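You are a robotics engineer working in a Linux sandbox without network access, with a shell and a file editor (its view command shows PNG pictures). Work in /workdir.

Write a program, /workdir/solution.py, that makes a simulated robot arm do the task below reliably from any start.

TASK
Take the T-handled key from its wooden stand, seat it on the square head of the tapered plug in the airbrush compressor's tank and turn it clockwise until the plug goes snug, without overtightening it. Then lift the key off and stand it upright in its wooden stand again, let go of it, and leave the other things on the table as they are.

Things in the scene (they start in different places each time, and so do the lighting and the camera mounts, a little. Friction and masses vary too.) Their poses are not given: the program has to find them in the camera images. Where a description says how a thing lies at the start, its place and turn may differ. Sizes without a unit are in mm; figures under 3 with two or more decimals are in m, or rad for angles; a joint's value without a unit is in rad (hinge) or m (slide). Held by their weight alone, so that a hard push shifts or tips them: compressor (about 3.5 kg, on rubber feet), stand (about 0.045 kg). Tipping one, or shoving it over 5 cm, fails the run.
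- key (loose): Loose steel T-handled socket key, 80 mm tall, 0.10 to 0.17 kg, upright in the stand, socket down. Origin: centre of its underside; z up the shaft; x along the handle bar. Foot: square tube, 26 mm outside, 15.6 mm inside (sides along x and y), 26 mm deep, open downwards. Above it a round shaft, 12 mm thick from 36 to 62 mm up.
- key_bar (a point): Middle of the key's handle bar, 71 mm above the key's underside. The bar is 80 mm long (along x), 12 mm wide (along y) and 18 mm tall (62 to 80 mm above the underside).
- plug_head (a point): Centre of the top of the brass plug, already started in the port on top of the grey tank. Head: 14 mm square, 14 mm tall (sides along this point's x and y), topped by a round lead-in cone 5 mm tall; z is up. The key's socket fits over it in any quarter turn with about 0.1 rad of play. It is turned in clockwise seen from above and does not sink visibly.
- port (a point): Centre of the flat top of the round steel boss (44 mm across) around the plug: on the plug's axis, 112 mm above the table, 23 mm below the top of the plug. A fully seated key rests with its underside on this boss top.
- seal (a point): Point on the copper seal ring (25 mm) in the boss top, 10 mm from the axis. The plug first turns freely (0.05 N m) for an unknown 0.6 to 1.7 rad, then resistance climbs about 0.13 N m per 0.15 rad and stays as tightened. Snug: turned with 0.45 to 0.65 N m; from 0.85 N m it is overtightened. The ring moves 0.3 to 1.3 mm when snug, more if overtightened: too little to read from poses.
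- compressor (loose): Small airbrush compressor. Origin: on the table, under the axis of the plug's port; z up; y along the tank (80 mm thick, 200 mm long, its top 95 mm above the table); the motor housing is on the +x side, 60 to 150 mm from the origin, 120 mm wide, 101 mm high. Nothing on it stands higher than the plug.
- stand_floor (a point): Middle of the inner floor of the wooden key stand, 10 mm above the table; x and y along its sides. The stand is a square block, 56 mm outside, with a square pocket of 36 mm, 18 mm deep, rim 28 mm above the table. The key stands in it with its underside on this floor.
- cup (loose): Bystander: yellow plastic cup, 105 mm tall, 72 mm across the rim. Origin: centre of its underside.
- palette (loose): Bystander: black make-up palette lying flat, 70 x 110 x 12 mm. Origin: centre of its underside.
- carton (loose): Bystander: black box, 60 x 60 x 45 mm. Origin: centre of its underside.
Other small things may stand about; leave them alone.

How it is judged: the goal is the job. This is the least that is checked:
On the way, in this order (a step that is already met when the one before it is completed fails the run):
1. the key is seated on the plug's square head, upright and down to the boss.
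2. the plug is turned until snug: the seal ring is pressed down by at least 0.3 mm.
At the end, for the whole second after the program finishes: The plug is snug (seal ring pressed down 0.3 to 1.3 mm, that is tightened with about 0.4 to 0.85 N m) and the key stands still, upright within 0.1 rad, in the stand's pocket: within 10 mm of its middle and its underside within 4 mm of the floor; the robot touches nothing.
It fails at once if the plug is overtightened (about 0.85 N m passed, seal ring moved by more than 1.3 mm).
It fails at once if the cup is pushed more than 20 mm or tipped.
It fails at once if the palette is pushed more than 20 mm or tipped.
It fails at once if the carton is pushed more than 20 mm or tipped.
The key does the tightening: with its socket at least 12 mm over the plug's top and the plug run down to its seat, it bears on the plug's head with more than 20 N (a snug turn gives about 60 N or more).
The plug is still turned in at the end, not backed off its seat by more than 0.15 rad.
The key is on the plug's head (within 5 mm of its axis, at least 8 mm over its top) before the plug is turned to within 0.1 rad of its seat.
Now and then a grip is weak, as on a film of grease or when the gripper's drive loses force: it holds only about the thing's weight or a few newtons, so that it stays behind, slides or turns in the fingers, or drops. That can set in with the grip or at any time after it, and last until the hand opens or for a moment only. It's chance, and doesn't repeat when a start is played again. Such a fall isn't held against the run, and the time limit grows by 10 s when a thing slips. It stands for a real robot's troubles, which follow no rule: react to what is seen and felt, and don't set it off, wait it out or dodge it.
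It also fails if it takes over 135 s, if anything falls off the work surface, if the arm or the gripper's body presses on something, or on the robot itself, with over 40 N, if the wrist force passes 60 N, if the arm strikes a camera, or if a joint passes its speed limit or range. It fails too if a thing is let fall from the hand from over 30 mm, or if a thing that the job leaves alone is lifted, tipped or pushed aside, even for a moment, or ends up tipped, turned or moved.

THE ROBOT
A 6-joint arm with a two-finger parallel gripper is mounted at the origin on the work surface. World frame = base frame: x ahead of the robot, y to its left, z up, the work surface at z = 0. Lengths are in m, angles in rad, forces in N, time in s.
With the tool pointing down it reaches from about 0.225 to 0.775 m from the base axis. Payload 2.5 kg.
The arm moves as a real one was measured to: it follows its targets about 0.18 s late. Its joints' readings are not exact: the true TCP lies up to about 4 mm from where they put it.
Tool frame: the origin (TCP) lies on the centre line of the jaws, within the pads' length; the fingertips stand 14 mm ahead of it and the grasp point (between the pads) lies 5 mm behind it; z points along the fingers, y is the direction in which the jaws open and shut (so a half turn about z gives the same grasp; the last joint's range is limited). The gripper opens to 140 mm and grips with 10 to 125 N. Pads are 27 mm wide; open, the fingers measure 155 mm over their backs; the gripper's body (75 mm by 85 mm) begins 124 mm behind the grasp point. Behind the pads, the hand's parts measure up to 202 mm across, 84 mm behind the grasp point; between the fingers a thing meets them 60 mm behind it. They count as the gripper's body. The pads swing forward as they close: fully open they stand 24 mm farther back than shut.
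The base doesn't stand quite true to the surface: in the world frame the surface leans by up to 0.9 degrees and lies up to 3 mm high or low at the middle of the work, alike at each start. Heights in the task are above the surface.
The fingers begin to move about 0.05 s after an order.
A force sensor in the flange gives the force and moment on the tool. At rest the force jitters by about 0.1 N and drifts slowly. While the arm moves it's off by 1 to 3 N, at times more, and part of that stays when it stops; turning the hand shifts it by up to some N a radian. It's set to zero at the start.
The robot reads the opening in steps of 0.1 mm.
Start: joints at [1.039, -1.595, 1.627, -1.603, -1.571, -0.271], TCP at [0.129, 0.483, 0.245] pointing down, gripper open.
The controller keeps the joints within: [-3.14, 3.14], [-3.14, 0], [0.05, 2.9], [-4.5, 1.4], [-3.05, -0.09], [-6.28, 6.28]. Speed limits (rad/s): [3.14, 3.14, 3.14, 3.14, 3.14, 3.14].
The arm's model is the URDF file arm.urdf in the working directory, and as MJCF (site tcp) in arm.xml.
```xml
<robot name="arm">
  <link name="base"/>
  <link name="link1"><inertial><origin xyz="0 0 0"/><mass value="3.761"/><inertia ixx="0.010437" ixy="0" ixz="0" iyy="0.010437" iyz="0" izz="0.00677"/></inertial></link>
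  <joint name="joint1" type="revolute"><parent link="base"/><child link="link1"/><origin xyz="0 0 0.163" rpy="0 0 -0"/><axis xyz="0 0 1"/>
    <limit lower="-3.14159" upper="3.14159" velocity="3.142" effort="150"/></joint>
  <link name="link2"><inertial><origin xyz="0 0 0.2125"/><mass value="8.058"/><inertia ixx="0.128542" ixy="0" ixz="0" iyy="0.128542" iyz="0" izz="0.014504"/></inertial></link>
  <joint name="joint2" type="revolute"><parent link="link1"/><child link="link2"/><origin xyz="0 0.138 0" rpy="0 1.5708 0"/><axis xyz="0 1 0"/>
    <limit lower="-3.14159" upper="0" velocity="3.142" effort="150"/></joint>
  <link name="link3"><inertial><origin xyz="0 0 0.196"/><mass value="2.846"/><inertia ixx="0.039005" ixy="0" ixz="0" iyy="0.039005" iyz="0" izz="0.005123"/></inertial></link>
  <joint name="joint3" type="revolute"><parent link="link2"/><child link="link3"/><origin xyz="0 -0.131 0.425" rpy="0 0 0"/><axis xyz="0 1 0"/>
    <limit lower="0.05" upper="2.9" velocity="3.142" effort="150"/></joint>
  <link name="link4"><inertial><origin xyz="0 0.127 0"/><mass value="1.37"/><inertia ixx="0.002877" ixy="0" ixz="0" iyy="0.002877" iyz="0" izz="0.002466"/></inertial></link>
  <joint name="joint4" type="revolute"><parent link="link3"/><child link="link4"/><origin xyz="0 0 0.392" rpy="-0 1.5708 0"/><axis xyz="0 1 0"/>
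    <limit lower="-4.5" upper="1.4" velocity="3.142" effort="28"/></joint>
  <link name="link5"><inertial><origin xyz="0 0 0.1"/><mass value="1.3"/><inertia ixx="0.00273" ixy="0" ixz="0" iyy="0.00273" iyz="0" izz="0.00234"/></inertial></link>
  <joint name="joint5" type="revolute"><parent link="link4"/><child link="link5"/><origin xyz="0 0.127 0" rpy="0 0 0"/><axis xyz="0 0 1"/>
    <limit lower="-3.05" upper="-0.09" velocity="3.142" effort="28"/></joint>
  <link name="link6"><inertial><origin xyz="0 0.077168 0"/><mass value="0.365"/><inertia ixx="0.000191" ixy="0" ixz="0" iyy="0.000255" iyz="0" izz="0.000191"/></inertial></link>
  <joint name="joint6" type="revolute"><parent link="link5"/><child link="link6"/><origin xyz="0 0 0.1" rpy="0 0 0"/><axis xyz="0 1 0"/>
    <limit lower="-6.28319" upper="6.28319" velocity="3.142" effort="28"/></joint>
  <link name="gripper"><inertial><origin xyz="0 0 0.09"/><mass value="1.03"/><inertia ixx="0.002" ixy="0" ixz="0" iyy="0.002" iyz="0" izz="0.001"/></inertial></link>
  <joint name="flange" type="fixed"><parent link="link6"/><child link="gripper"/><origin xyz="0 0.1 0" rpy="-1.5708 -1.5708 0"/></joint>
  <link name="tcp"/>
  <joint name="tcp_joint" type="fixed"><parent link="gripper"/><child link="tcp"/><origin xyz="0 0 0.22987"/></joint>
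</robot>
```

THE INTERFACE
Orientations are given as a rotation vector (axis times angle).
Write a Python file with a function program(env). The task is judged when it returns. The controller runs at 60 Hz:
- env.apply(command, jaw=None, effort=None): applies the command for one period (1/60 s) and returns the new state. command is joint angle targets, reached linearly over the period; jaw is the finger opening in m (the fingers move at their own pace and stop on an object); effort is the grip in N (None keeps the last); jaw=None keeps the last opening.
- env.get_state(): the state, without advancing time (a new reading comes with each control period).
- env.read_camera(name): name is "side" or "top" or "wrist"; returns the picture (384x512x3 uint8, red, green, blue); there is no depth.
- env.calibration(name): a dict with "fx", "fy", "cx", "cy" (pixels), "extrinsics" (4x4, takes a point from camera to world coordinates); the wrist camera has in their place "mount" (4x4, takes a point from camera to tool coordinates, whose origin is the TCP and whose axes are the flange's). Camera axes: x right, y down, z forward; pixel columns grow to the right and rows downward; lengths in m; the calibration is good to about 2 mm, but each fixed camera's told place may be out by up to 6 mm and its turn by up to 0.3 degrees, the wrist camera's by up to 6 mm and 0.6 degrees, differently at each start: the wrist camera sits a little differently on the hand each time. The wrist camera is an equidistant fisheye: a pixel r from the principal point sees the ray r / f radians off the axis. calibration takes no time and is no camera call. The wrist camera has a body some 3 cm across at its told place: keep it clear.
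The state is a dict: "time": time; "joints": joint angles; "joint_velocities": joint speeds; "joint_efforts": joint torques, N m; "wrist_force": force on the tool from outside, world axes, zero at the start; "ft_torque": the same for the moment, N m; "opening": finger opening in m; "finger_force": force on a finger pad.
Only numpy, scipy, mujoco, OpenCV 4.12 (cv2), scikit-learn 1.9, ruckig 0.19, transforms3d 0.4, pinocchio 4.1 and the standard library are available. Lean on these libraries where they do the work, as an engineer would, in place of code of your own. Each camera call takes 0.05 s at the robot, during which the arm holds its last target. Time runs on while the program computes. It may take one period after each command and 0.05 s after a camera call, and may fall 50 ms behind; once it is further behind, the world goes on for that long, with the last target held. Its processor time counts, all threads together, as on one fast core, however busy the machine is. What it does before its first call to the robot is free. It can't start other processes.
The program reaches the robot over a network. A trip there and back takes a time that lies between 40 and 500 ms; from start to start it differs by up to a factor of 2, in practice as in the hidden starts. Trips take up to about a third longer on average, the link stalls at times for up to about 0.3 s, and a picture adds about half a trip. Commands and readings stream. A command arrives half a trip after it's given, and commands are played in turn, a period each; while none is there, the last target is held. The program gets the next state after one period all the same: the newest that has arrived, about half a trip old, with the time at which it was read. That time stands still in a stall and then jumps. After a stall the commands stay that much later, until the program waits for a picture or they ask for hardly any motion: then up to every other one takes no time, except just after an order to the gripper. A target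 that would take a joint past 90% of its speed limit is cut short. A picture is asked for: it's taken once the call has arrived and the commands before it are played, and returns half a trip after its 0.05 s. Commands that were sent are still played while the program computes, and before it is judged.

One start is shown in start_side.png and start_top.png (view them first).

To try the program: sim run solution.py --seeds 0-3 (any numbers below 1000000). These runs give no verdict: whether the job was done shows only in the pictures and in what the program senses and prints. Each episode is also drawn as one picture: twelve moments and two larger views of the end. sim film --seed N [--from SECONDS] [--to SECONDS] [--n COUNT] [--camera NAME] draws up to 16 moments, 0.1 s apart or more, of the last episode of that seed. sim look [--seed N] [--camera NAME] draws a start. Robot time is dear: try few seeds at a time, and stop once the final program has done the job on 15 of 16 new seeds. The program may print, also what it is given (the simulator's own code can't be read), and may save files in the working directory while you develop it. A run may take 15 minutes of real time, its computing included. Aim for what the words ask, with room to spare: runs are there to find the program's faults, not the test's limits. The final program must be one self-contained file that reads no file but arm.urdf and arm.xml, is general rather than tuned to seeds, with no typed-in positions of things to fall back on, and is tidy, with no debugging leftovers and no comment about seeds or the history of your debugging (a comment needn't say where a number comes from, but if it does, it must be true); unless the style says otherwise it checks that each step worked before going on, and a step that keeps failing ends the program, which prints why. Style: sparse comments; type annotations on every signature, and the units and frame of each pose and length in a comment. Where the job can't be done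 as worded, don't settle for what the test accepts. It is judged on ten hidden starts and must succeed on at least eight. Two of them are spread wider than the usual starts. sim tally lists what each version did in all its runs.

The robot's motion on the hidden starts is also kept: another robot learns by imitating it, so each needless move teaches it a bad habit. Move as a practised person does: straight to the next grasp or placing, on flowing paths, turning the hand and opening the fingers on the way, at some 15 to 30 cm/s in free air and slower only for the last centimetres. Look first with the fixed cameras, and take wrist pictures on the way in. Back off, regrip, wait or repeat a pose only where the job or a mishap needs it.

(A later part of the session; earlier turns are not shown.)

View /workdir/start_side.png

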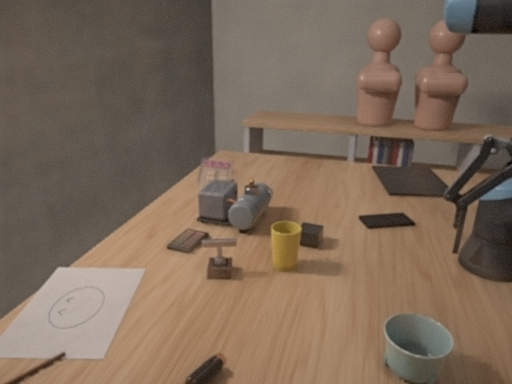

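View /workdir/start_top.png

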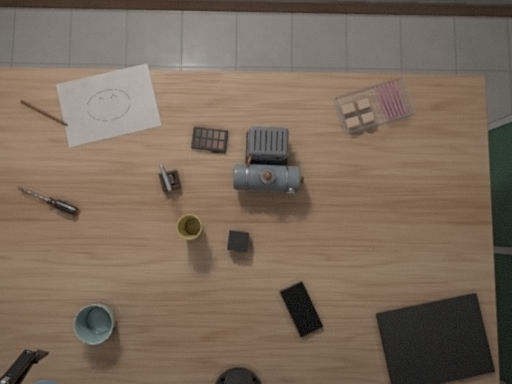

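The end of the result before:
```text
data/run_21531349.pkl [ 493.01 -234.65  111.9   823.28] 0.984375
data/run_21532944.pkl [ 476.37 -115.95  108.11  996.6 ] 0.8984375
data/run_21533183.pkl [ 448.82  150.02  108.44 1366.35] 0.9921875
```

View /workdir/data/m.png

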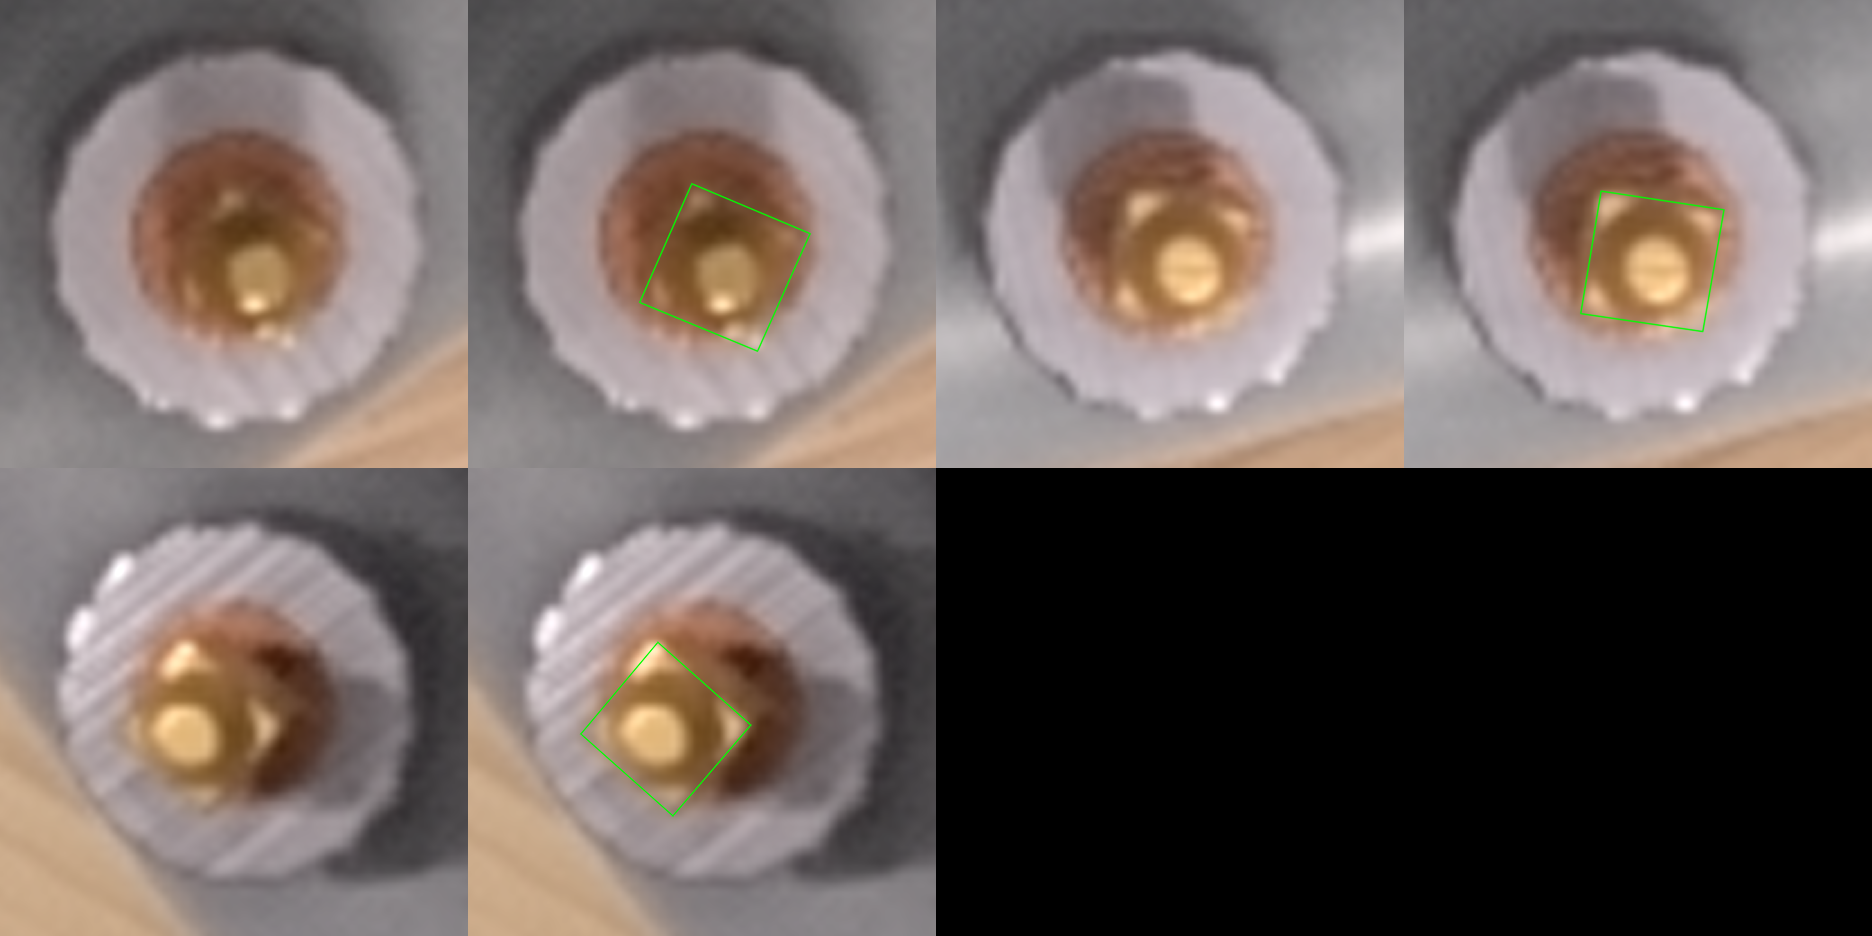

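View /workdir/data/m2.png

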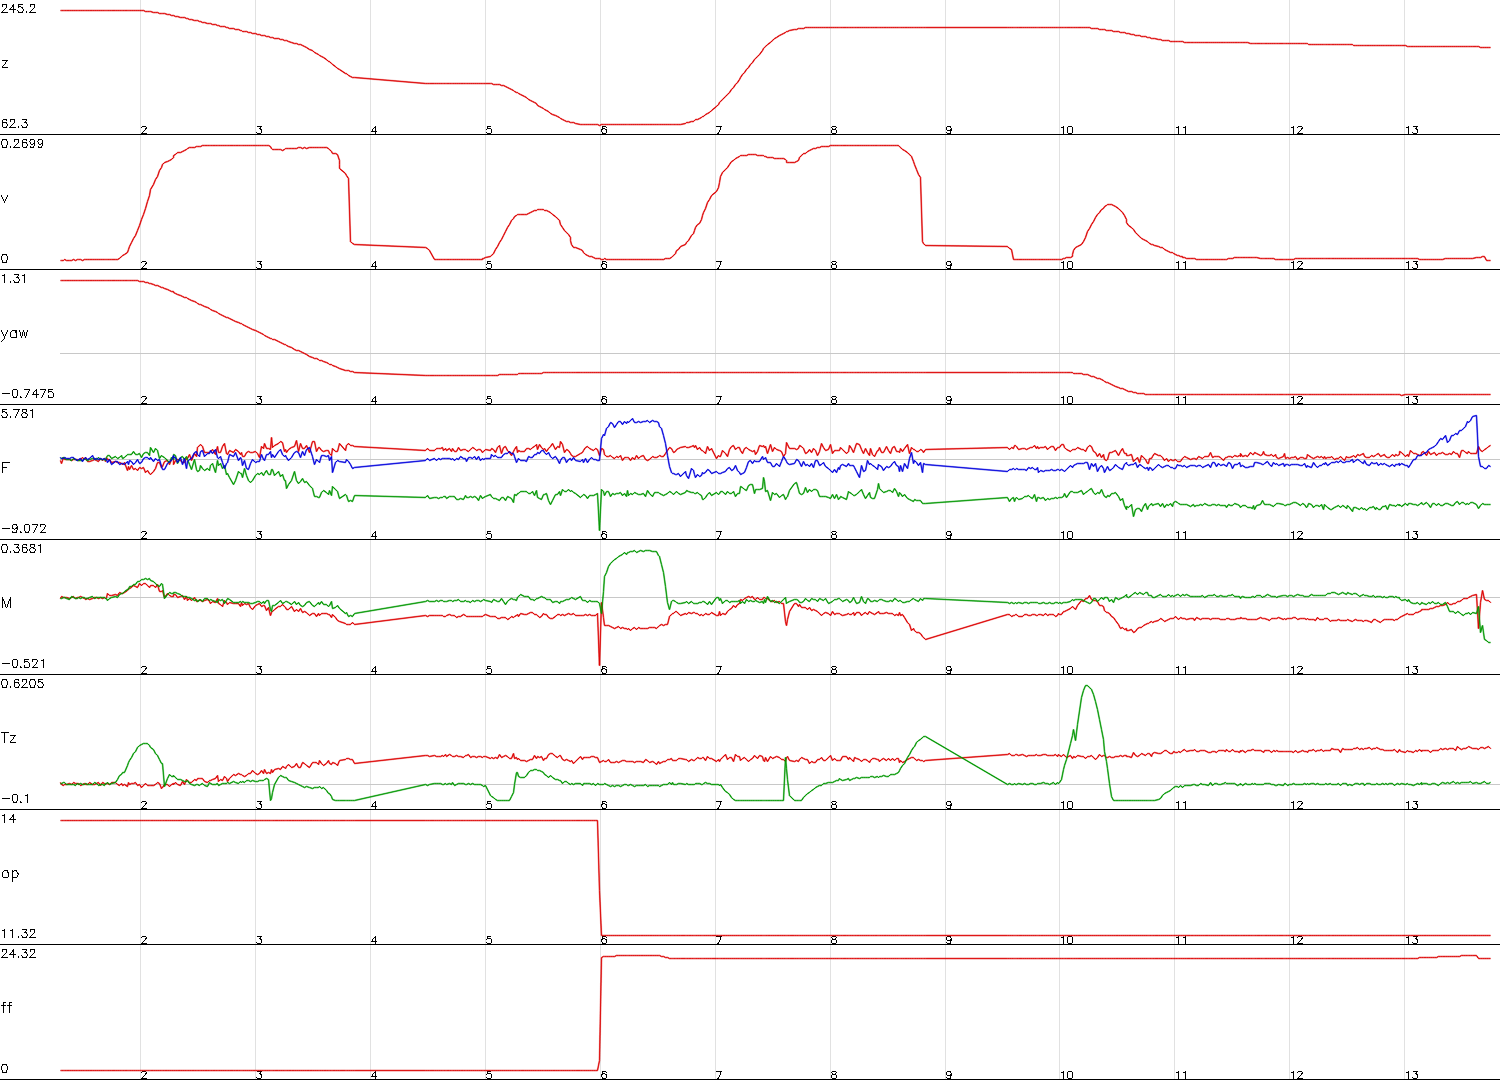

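```bash
cd /workdir; cat > dev/t9.py <<'E'
from replay import *
ts=[]
for f in sorted(glob.glob('data/run_*')):
    d=load(f)
    for v0 in d['V'][2:4]:
        v=View(v0.image,v0.lens,d['M'],True);T=frame(np.array([0,0,.058,np.pi,0,0]))
        pl=[(T,box(.0382,.0047,.08),(0,0,255)),(T,box(.013,.013,.0),(0,255,0))]
        a=tile(v,[0,0,-.01],pl,75,5)[:,220:-220];b=tile(v,[0,0,-.01],[],75,5,img=v.greyness()*2+50)[:,220:-220];ts+=[a,b]
sheet(ts,'data/m.png',6)
E
python dev/t9.py
```

View /workdir/data/m.png

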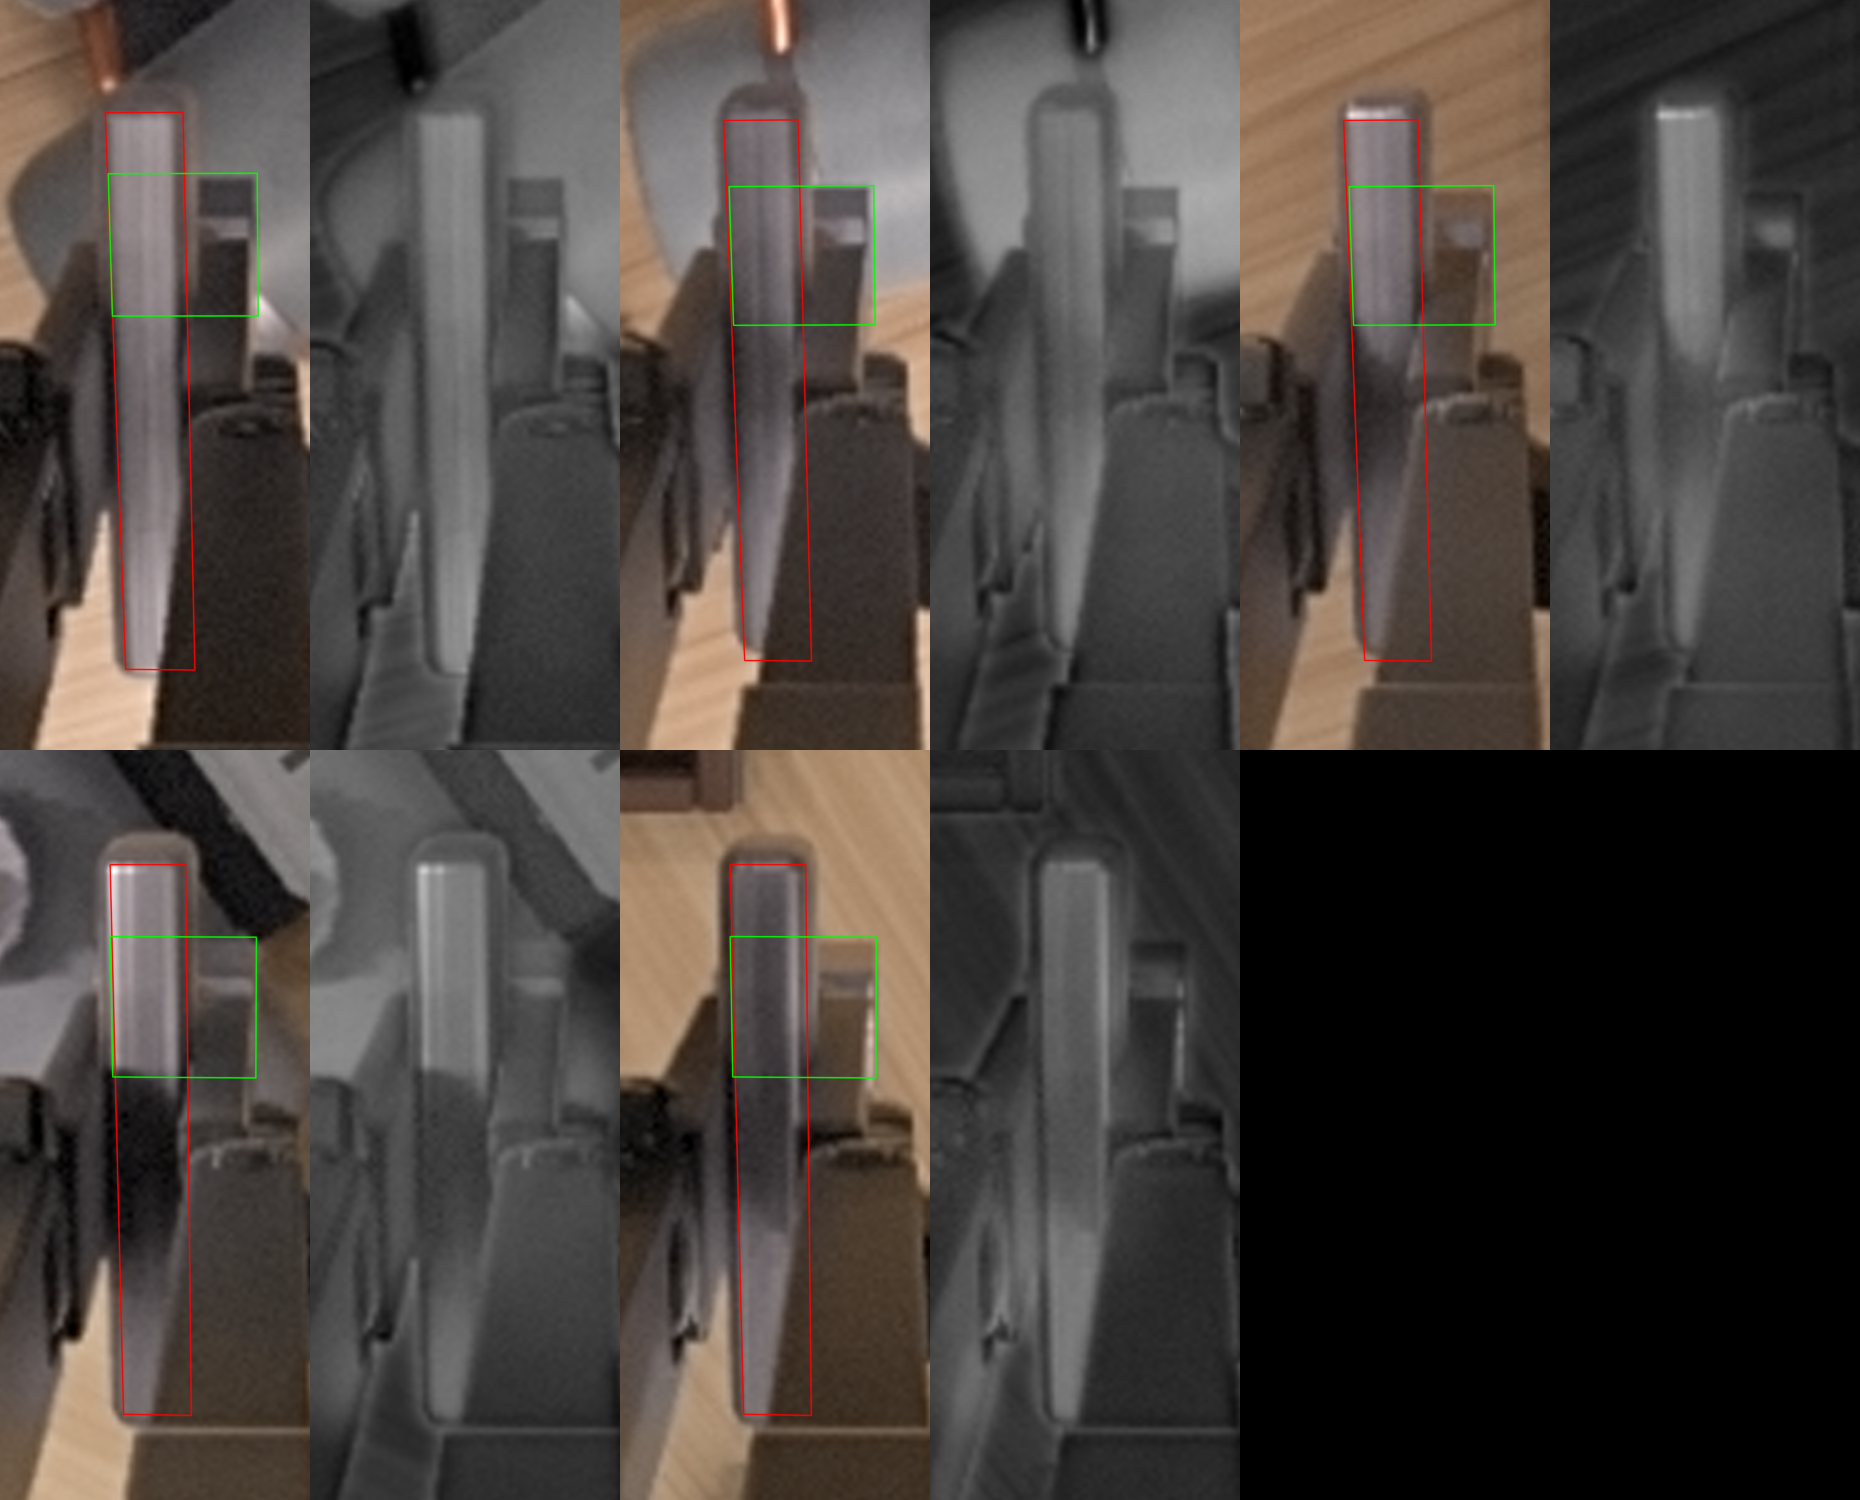

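```bash
cd /workdir; python - <<'E'
s=open('dev/see.py').read()
s=s.replace('''def ring_mean(''','''def fit_held(view: View, mount: Array, guess: Array) -> tuple[Array, float]:
    """The held key, as (shift along the bar in m, drop in m, tip in rad) in the tool frame; see key_in_tool."""
    edges = np.array([[(0.020, 0.0047, BAR_TOP), (0.035, 0.0047, BAR_TOP)], [(0.0382, 0.003, BAR_TOP), (0.0382, -0.003, BAR_TOP)],
                      [(0.035, -0.0047, BAR_TOP), (0.020, -0.0047, BAR_TOP)], [(-0.0385, 0.002, BAR_TOP), (-0.0385, 0.0035, BAR_TOP)],
                      [(0.0125, -0.008, 0.026), (0.0125, -0.011, 0.026)]]) - [0, 0, BAR_MIDDLE]
    upright = View(view.image, view.lens, np.diag([1.0, -1, -1, 1]) @ mount, True)
    start = np.array([guess[0], 0, BAR_MIDDLE - guess[1], 0, guess[2], 0])
    shifts = [STILL, STILL, span(0.03, 0.002), STILL, STILL, STILL]
    place, found = fit_edges(upright, -cv2.GaussianBlur(view.greyness(), (0, 0), 0.6), edges, start, shifts,
                             np.array([0.0003, 0.0002, 0.01, 1e-5, 0.01, 0.002]), 5.0)
    return np.array([place[0], BAR_MIDDLE - place[2], place[4]]), found


def ring_mean(''').replace("BAR_TOP = 0.080","BAR_MIDDLE, BAR_TOP = 0.071, 0.080")
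open('dev/see.py','w').write(s)
E
cat dev/see.py dev/act.py > solution.py
cat > dev/t9.py <<'E'
from replay import *
for f in sorted(glob.glob('data/run_*')):
    d=load(f)
    for v in d['V'][2:4]:
        h,fo=fit_held(v,d['M'],np.array([0,.058,0]));print(f,h*1e3,fo)
for f in sorted(glob.glob('data/col*')):
    d=pickle.load(open(f,'rb'));M,fo=true_mount(d['pics'][0]['im'].astype('f4'),d['cal'])
    for p in d['pics']:
        if p['tag'][0] in 'pg':
            h,fo=fit_held(View(p['im'].astype('f4'),d['cal'],M,True),M,np.array([0,.058,0]));print(f,p['tag'],h*1e3,fo)
E
python dev/t9.py
```

```text
data/run_21531349.pkl [-0.65 59.21 13.65] 0.8
data/run_21532944.pkl [-0.14 64.11 15.67] 0.725
data/run_21532944.pkl [ 0.3  62.71 31.83] 0.8
data/run_21533183.pkl [-0.26 58.72 19.54] 0.8
data/run_21533183.pkl [  1.04  55.38 -20.99] 0.775
data/col_1799213830.pkl g0 [ -0.24  66.71 -10.87] 0.575
data/col_1799213830.pkl g1 [ -0.09  66.46 -16.67] 0.8
data/col_1799213830.pkl p0 [-0.15 67.08 11.79] 0.6
data/col_1799213830.pkl p1 [-0.56 48.71 -4.45] 0.775
data/col_1799213830.pkl p2 [  0.34  65.67 -14.67] 0.475
data/col_1799213830.pkl p3 [-0.06 48.1  -1.42] 0.65
data/col_1799213830.pkl p4 [ 0.03 65.01  2.37] 0.575
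data/col_1799213830.pkl p5 [ 0.16 66.53  8.68] 0.475
data/col_179921475031.pkl g1 [ 0.21 56.47 17.33] 0.6
data/col_179921475031.pkl p1 [ 0.02 57.41 11.94] 0.575
data/col_179921475031.pkl p2 [ 0.6  55.71 17.77] 0.6
data/col_179921475031.pkl p0 [ 0.12 56.23  3.24] 0.4
data/col_179921475894.pkl g1 [ 0.57 53.14 11.87] 0.8
data/col_179921475894.pkl p1 [ 0.61 54.36 10.8 ] 0.6
data/col_179921475894.pkl p2 [ 0.55 54.98 -0.75] 0.625
data/col_179921475894.pkl p0 [  0.35  54.87 -10.4 ] 0.625
data/col_179921477777.pkl g1 [-0.06 54.03 23.63] 0.6
data/col_179921477777.pkl p1 [ 0.44 53.05 29.06] 0.575
data/col_179921477777.pkl p2 [ 0.78 55.23  5.16] 0.6
data/col_179921477777.pkl p0 [ 0.2  53.53 18.32] 0.75
```

```bash
cd /workdir; python - <<'E'
s=open('dev/act.py').read()
s=s.replace('''class KeyLost(Exception):
    """The fingers have closed on nothing."""
''','''class Mishap(Exception):
    """The key is no longer in the hand, and has to be fetched again."""
''').replace("raise KeyLost",'raise Mishap("the key slipped out of the fingers")').replace("CARRY_GRIP\n        self.holding","GRIP\n        self.holding")
s=s.replace("""            self.holding = False
            self.brake()""","""            self.holding, self.let_go = False, self.measured()
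            self.brake()""").replace("        self.holding = False\n        self.mount","        self.holding, self.let_go = False, self.hand\n        self.mount")
a=s.index("    def lower(");b=s.index("    def torque(")
s=s[:a]+'''    def unloaded(self) -> float:
        """The force sensor's upward reading (N) in free air."""
        return float(np.median(self.recent("wrist_force", 30)[:, 2]))

    def feel(self, lead: float, turn: float = 0.0) -> None:
        """One step towards `lead` (m) below the measured height, which bounds the force however late the readings are."""
        speed = np.clip((self.hand[2] - self.measured()[2] + lead) / 0.04, -0.02, 0.015)
        self.step(self.hand + np.array([0, 0, -speed, turn, 0]) * TICK)

    def lower(self, expected: float, unloaded: float) -> float | None:
        """Feel down to a stop expected at a TCP height (m, world); returns the height of the stop, if any.

        An early touch is pressed on for a moment, since a chamfer may still guide the way past it.
        """
        pressing = 0.0
        while (height := self.measured()[2]) > expected - DEPTH_TOLERANCE:
            if self.push() - unloaded < TOUCH_FORCE:
                pressing = 0.0
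            elif height < expected + DEPTH_TOLERANCE or (pressing := pressing + TICK) > 0.7:
                return height
            self.feel(PRESS_LEAD if pressing else FEEL_LEAD)
        return None

    def go_to_height(self, height: float) -> None:
        """Move the TCP a short way to a height (m, world)."""
        self.move((self.hand + up(height - self.hand[2]), 0.03), blend=0.12)

'''+s[b:]
s=s[:s.index("class Job")]+'''class Job:
    """Places are (x, y, z in m, yaw in rad) in the world."""

    def __init__(self, env: Any) -> None:
        self.arm = Arm(env)
        self.port, self.stands = survey(self.arm.picture("top", 0))
        self.stand = self.stands[0]
        view = self.arm.picture("wrist", 0)
        self.arm.mount, found = true_mount(view.image, view.lens)
        if found < 0.6:
            raise Failed("the wrist camera does not see the fingers where they should be")
        self.held = np.array([0.0, GRIP_HEIGHT, 0.0])
        self.tightness = 0.0  # N m, the most the plug has resisted

    def over(self, place: Array, height: float, yaw: float) -> Array:
        """Hand pose that holds the key upright, its underside `height` (m) above a place."""
        shift, drop, tip = self.held
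        offset = Rotation.from_euler("ZY", [yaw, -tip]).apply([shift, 0, BAR_MIDDLE - drop])
        return np.r_[place[:3] + [0, 0, height + BAR_MIDDLE] - offset, yaw, -tip]

    def is_over(self, hand: Array, place: Array) -> bool:
        return bool(np.linalg.norm(hand[:2] - place[:2]) < 0.015)

    def hover(self, key: Array) -> View:
        """Bring the open hand above an upright key and look at it."""
        arm = self.arm
        arm.jaw = OPEN_JAW
        toward = arm.hand[3] if self.is_over(arm.let_go, key) else np.arctan2(key[1], key[0])
        above = np.r_[key[:2], key[2] + HOVER, toward + wrap(key[3] - toward, np.pi), 0]
        distance, legs = np.linalg.norm(above[:2] - arm.hand[:2]), []
        if distance > 0.03:
            legs.append(above + (arm.hand - above) * min(0.5, 0.09 / distance))
            legs[0][2] = max(above[2], SAFE_HEIGHT)
            if arm.hand[2] < SAFE_HEIGHT - 0.02:
                legs.insert(0, arm.hand + up(SAFE_HEIGHT - arm.hand[2]))
        arm.move(*((hand, FAST) for hand in legs + [above]))
        return arm.picture("wrist")

    def look_in_stand(self, bar_yaw: float) -> Array | None:
        """The key's underside, if it stands upright in the stand; also updates the stand's place."""
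        view = self.hover(np.r_[self.stand[:2], self.stand[2] + STAND_FLOOR, bar_yaw])
        stand, stand_seen = fit_stand(view, self.stand, 0.02, 0.4)
        key, key_seen = fit_key(view, np.r_[stand[:2], stand[2] + STAND_FLOOR, bar_yaw], 0.008, 0.4)
        print("stand", stand.round(4), stand_seen, "key", (key - stand).round(4), key_seen)
        if stand_seen < 0.45:
            return None
        self.stand = stand
        return key if key_seen > 0.6 and np.linalg.norm(key[:2] - stand[:2]) < 0.009 else None

    def look_on_plug(self, bar_yaw: float) -> Array | None:
        """The key's underside, if it stands on the plug: seated, or resting on the head's shoulders."""
        guess = np.r_[self.port[:3], bar_yaw]
        view = self.hover(guess + [0, 0, 0.01, 0])
        key, seen = max((fit_key(view, guess + [0, 0, height, 0], 0.006, 0.7) for height in (0, HEAD_SHOULDER)), key=lambda fit: fit[1])
        print("key on plug", (key - guess).round(4), seen)
        return key if seen > 0.5 else None

    def find_key(self) -> Array:
        """First look at the key, trying the top camera's candidates in turn."""
        for self.stand in self.stands:
            if (key := self.look_in_stand(self.stand[3])) is not None:
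                return key
        raise Failed("the key was not found in its stand")

    def find_key_again(self) -> Array:
        lost, key = self.arm.let_go, None
        if self.is_over(lost, self.port):
            key = self.look_on_plug(lost[3])
        elif self.is_over(lost, self.stand):
            key = self.look_in_stand(lost[3])
        if key is None:
            raise Failed("key lost")
        return key

    def grasp(self, key: Array) -> None:
        """Take the upright key across its bar."""
        arm = self.arm
        self.held = np.array([0.0, GRIP_HEIGHT, 0.0])
        grip = self.over(key, 0, arm.hand[3] + wrap(key[3] - arm.hand[3], np.pi))
        arm.move((grip + up(0.035), 0.15), (grip, 0.12), blend=0.35)
        arm.wait(0.1)
        arm.jaw = 0.0
        arm.wait_for(lambda: bool(np.all(arm.recent("opening", 5) < 0.014)), 1.5)
        arm.holding = True
        if not 0.005 < arm.state["opening"] < 0.014 or arm.state["finger_force"] < GRIP / 2:
            self.release()
            raise Mishap("the grip on the bar is not firm")

    def release(self) -> None:
        arm = self.arm
        arm.holding, arm.let_go, arm.jaw = False, arm.hand, OPEN_JAW
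        arm.wait(0.2)

    def carry(self, place: Array, height: float, yaw: float, short: float) -> View:
        """Lift the key clear and bring it `height` (m) above a place, stopping `short` (m) of it to look past the key."""
        arm = self.arm
        way = place[:2] - arm.hand[:2]
        bearing = yaw + np.clip(wrap(np.arctan2(way[1], way[0]) - yaw, 2 * np.pi), -VIEW_ANGLE, VIEW_ANGLE)
        look = self.over(place, height, yaw)
        look[:2] -= short * heading(bearing)
        out = arm.hand + up(max(0.045, 0.115 + self.held[1] - arm.hand[2]))
        across = out + (look - out) * min(0.5, 0.05 / max(np.linalg.norm(way), 0.01))
        across[2] = max(look[2], out[2])
        arm.move((arm.hand + up(0.025), 0.1), (out, FAST), (across, FAST), (look, FAST))
        view = arm.picture("wrist")
        held, seen = fit_held(view, arm.mount, self.held)
        print("held", held.round(4), seen)
        if seen > 0.35 and np.any(abs(held - self.held) > [0.002, 0.004, 0.05]):
            self.held = held
        return view

    def bring_to_plug(self) -> None:
        arm = self.arm
        way = self.port[:2] - arm.hand[:2]
        off = wrap(np.arctan2(way[1], way[0]) - arm.hand[3], 2 * np.pi)
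        yaw = arm.hand[3] + off - np.clip(off, -VIEW_ANGLE, VIEW_ANGLE)
        port, seen = fit_port(self.carry(self.port, PLUG_TOP + 0.03, yaw, 0.055), self.port)
        print("port", port.round(4), seen)
        if seen < 0.5:
            raise Failed("the plug was not found")
        self.port = port
        yaw += wrap(port[3] - yaw, np.pi / 2)
        arm.move((self.over(port, PLUG_TOP + 0.016, yaw), 0.15), (self.over(port, PLUG_TOP, yaw), 0.045), blend=0.4)

    def seat(self) -> bool:
        """Lower the key from the plug's top onto the boss."""
        arm = self.arm
        unloaded, seat = arm.unloaded(), self.over(self.port, 0, 0)[2]
        touch = arm.lower(seat, unloaded)
        print("touch", touch and round(touch - seat, 4), arm.state["time"])
        if touch is not None and touch > seat + DEPTH_TOLERANCE:
            for turn in [0.4] * 45 + [-0.4] * 280:
                if arm.measured()[2] < touch - 0.001 or abs(arm.torque()) > 0.15:
                    break
                arm.feel(PRESS_LEAD / 2, turn)
            touch = arm.lower(seat, unloaded)
            print("touch", touch and round(touch - seat, 4), arm.state["time"])
        if touch is None:
            self.release()
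            raise Mishap("the key slid up in the fingers")
        arm.go_to_height(touch + 0.0006)
        return touch < seat + DEPTH_TOLERANCE

    def tighten(self) -> None:
        """Turn clockwise, never aiming past the angle at which the torque felt so far would become snug."""
        arm = self.arm
        height = arm.hand[2] - self.over(self.port, 0, 0)[2]
        start = target = yaw = arm.hand[3]
        rate, opening = 0.0, arm.state["opening"]
        while self.tightness < SNUG - 0.05 or (yaw - target > 0.005 and self.tightness < SNUG + 0.08):
            if arm.state["opening"] > opening + 0.003 or start - yaw > 2.9:
                arm.move((self.over(self.port, height, arm.measured()[3] + UNWIND), FAST), blend=0.3)
                self.release()
                raise Mishap("the key does not turn the plug")
            self.tightness = max(self.tightness, arm.torque())
            if self.tightness < SNUG - 0.05:
                target = min(target, arm.measured()[3] - (SNUG - self.tightness) / STIFFENING)
            rate = min(rate + 3 * TICK, 0.9, (yaw - target) / 0.12)
            yaw -= rate * TICK
            arm.step(self.over(self.port, height, yaw))
        arm.wait(0.15)
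        print("tight", self.tightness, arm.torque(), start - yaw, arm.state["time"])
        arm.move((self.over(self.port, height, yaw + UNWIND), FAST), blend=0.3)

    def put_back(self) -> None:
        arm = self.arm
        way = self.stand[:2] - arm.hand[:2]
        yaws = self.stand[3] + np.arange(-6, 7) * np.pi / 2
        yaws = yaws[(abs(wrap(np.arctan2(way[1], way[0]) - yaws, 2 * np.pi)) < VIEW_ANGLE + 0.2) & (abs(yaws) < 4.7)]
        yaw = yaws[abs(yaws - arm.hand[3]).argmin()]
        stand, seen = fit_stand(self.carry(self.stand, 0.15, yaw, 0.07), self.stand, 0.02, 0.16)
        print("stand again", (stand - self.stand).round(4), seen)
        if seen > 0.45 and np.linalg.norm(stand[:2] - self.stand[:2]) > 0.004:
            self.stand = np.r_[stand[:2], self.stand[2], stand[3]]
        arm.move((self.over(self.stand, 0.115, yaw), 0.2), (self.over(self.stand, STAND_RIM + 0.01, yaw), 0.2),
                 (self.over(self.stand, STAND_FLOOR + 0.004, yaw), 0.07), blend=0.4)
        floor = self.over(self.stand, STAND_FLOOR, yaw)[2]
        touch = arm.lower(floor, arm.unloaded())
        print("touch", touch and round(touch - floor, 4), arm.state["time"])
        if touch is not None:
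            arm.go_to_height(touch)
        self.release()
        if self.look_in_stand(yaw) is None:
            raise Mishap("the key does not stand in its pocket")

    def run(self) -> None:
        key = self.find_key()
        for _ in range(ATTEMPTS):
            try:
                key = self.find_key_again() if key is None else key
                self.grasp(key)
                if self.tightness < SNUG - 0.05:
                    if not self.is_over(key, self.port):
                        self.bring_to_plug()
                    if not self.seat():
                        raise Failed("blocked")
                    self.tighten()
                self.put_back()
                return
            except Mishap as mishap:
                print(f"Recovering: {mishap}.", self.arm.state["time"])
                key = None
        raise Failed("too many mishaps")


def program(env: Any) -> None:
    try:
        Job(env).run()
    except Failed as reason:
        print(f"Stopped: {reason}.")
'''
open('dev/act.py','w').write(s)
s=open('dev/see.py').read()
s=s.replace("CARRY_GRIP, TURN_GRIP = 22.0, 55.0  # N","GRIP = 18.0  # N").replace("TOUCH_FORCE, FEEL_LEAD = 5.0, 0.0022  # N, m","""SAFE_HEIGHT = 0.19  # m, TCP height at which the empty hand passes over everything
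TOUCH_FORCE = 5.0  # N
FEEL_LEAD, PRESS_LEAD = 0.0023, 0.0012  # m; the arm gives about 1 mm to 11 N
DEPTH_TOLERANCE = 0.008  # m
VIEW_ANGLE = 1.3  # rad from the bar's front within which the wrist camera sees past the hand
UNWIND = 0.24  # rad turned back to take the load off the socket
ATTEMPTS = 6""")
s=s.replace("def wrap(angle: float, period: float) -> float:","def wrap(angle: Array | float, period: float) -> Array | float:")
open('dev/see.py','w').write(s)
s=open('dev/rec.py').read()
s=s.replace("        ff=np.array([l[3]['finger_force'] for l in r.log]);\n","""        g=lambda k:np.array([l[3][k] for l in r.log]);ff,op,t=g('finger_force'),g('opening'),g('time');j=np.array([l[1] for l in r.log])
        w=[i for i in range(40,len(t)-40) if j[i-40:i+1].max()==0 and .004<op[i]<.03 and ff[i]<12 and op[i-3]<.03]
        print('WEAK',[round(float(t[i]),2) for i in w if i-1 not in w],len(w))
""")
open('dev/rec.py','w').write(s)
E
cat dev/see.py dev/act.py > solution.py; sim run dev/rec.py --seeds 6-11
```

```text
seed 6: ran (44.43 s, 0.42 s of it while the program computed)
  peaks (forces smoothed over 0.04 s; joint_speed as a share of its limit): {'wrist_N': 22.87, 'joint_speed': 0.45}
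  printed:
    stand [ 0.4933  0.2039 -0.0066  2.9292] 0.8125 key [-0.0011  0.0003  0.0105 -0.1363] 0.84375
    held [-0.0007  0.0594  0.0126] 0.8
    port [ 0.4929 -0.2345  0.1123  0.8968] 0.9921875
    touch -0.0007 18.225
    tight 0.5042288058540625 0.4684577421647583 1.741073293499235 21.6083
    held [0.001  0.0572 0.0077] 0.8
    stand again [ 0.0028 -0.0014 -0.0013 -0.0117] 0.78125
    touch 0.0009 29.025
    stand [ 0.4937  0.2025 -0.0073  2.9302] 0.8125 key [-5.0000e-04  2.9000e-03  1.0700e-02 -6.2976e+00] 0.59375
    Recovering: the key does not stand in its pocket. 31.1417
    stand [ 0.4941  0.2023 -0.0083  2.9319] 0.8125 key [-2.0000e-04  2.9000e-03  1.1600e-02 -6.2924e+00] 0.75
    held [-0.0005  0.059   0.0115] 0.8
    stand again [ 0.0008  0.0007 -0.0007 -0.0069] 1.0
    touch 0.002 40.8667
    stand [ 0.4945  0.2037 -0.0086  2.9291] 0.8125 key [ 1.2000e-03 -1.0000e-04  9.9000e-03 -4.7118e+00] 0.90625
    LOG data/run_21564018.pkl
    WEAK [] 0
seed 7: ran (35.88 s, 0.41 s of it while the program computed)
  peaks (forces smoothed over 0.04 s; joint_speed as a share of its limit): {'wrist_N': 24.87, 'joint_speed': 0.53}
  printed:
    stand [ 0.5055 -0.2469 -0.0027  0.3751] 0.875 key [ 0.0014  0.0007  0.0111 -0.0663] 0.78125
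    held [0.0005 0.0616 0.0281] 0.725
    port [0.4082 0.2938 0.1041 1.2607] 0.9765625
    touch 0.0017 20.3333
    tight 0.48080701284774713 0.5418755053645667 2.528206346788778 24.5583
    held [-0.0002  0.0618 -0.0269] 0.75
    stand again [ 0.0019 -0.0023 -0.0021  0.0076] 1.0
    touch 0.0028 32.2667
    stand [ 0.5075 -0.2473 -0.0031  0.3791] 0.84375 key [ 6.0000e-04 -3.0000e-04  1.1100e-02 -3.1407e+00] 0.8125
    LOG data/run_21562944.pkl
    WEAK [7.87] 29
seed 8: ran (11.7 s, 0.28 s of it while the program computed)
  peaks (forces smoothed over 0.04 s; joint_speed as a share of its limit): {'wrist_N': 1.81, 'joint_speed': 0.37}
  printed:
    stand [ 4.4770e-01  1.6520e-01 -1.4000e-03  2.8374e+00] 0.34375 key [-0.0051 -0.0013  0.0094  0.0555] 0.65625
    stand [ 0.4558 -0.2632 -0.0021  2.0808] 0.34375 key [-0.0087  0.0009  0.0099 -0.1384] 0.3125
    stand [ 0.4568 -0.0091  0.0021  0.846 ] 0.375 key [ 0.0041 -0.0022  0.0102  0.3296] 0.34375
    Stopped: the key was not found in its stand.
    LOG data/run_21560012.pkl
    WEAK [] 0
seed 9: ran (29.23 s, 0.39 s of it while the program computed)
  peaks (forces smoothed over 0.04 s; joint_speed as a share of its limit): {'wrist_N': 23.39, 'joint_speed': 0.36}
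  printed:
    stand [ 0.4946 -0.204  -0.0038  0.4925] 0.8125 key [ 0.0006  0.0014  0.011  -0.1423] 0.96875
    held [0.0001 0.0574 0.0059] 0.6
    port [0.5917 0.1959 0.1058 0.9488] 0.9921875
    touch -0.0013 16.85
    tight 0.4728746259310652 0.5629426666706587 1.5263079300022677 19.4667
    held [0.0001 0.0572 0.0266] 0.8
    stand again [ 0.0002 -0.0002  0.0004 -0.0021] 0.96875
    touch 0.0014 25.8917
    stand [ 0.4959 -0.203  -0.0023  0.4865] 0.8125 key [ 7.0000e-04  2.0000e-04  1.0900e-02 -1.5506e+00] 0.625
    LOG data/run_21562179.pkl
    WEAK [] 0
seed 10: stopped at 24.73 s: the force at the wrist passed 60 N (24.73 s, 0.33 s of it while the program computed)
  peaks (forces smoothed over 0.04 s; joint_speed as a share of its limit): {'wrist_N': 60.24, 'joint_speed': 0.59}
  printed:
    stand [ 0.415   0.1291 -0.0067  0.4011] 0.71875 key [0.0012 0.0033 0.0105 0.0263] 0.8125
    held [0.0003 0.0574 0.0066] 0.6
    port [ 0.5604 -0.2743  0.1105  0.0548] 0.953125
    touch 0.0003 16.15
    tight 0.4758523120707004 0.5192724374743716 2.0222220398943938 19.3167
    held [0.0004 0.0616 0.0262] 0.7
    stand again [ 0.0129 -0.0105 -0.0048 -0.0281] 0.65625
    LOG data/run_21563353.pkl
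    WEAK [] 0
seed 11: ran (28.79 s, 0.42 s of it while the program computed)
  peaks (forces smoothed over 0.04 s; joint_speed as a share of its limit): {'wrist_N': 25.75, 'joint_speed': 0.59}
  printed:
    stand [ 0.4622  0.1906 -0.006   2.6924] 0.75 key [-0.      0.0005  0.0086  0.0558] 0.90625
    held [-0.0006  0.0591  0.0161] 0.775
    port [ 0.5643 -0.2189  0.1112  0.1404] 0.9453125
    touch -0.0014 15.3667
    tight 0.5180766560711509 0.5249700503960659 2.1818856531725688 18.725
    held [ 0.0006  0.0566 -0.0141] 0.8
    stand again [ 0.0001 -0.0005 -0.0001 -0.004 ] 1.0
    touch -0.001 25.5
    stand [ 0.4619  0.1892 -0.0077  2.6809] 0.875 key [ 4.0000e-04  1.4000e-03  1.0700e-02 -6.2708e+00] 0.75
    LOG data/run_21566148.pkl
    WEAK [] 0
seed 6 drawn, picture: /workdir/pics/film_16_6.png
seed 7 drawn, picture: /workdir/pics/film_16_7.png
seed 8 drawn, picture: /workdir/pics/film_16_8.png
seed 9 drawn, picture: /workdir/pics/film_16_9.png
seed 10 drawn, picture: /workdir/pics/film_16_10.png
seed 11 drawn, picture: /workdir/pics/film_16_11.png
6 run
```

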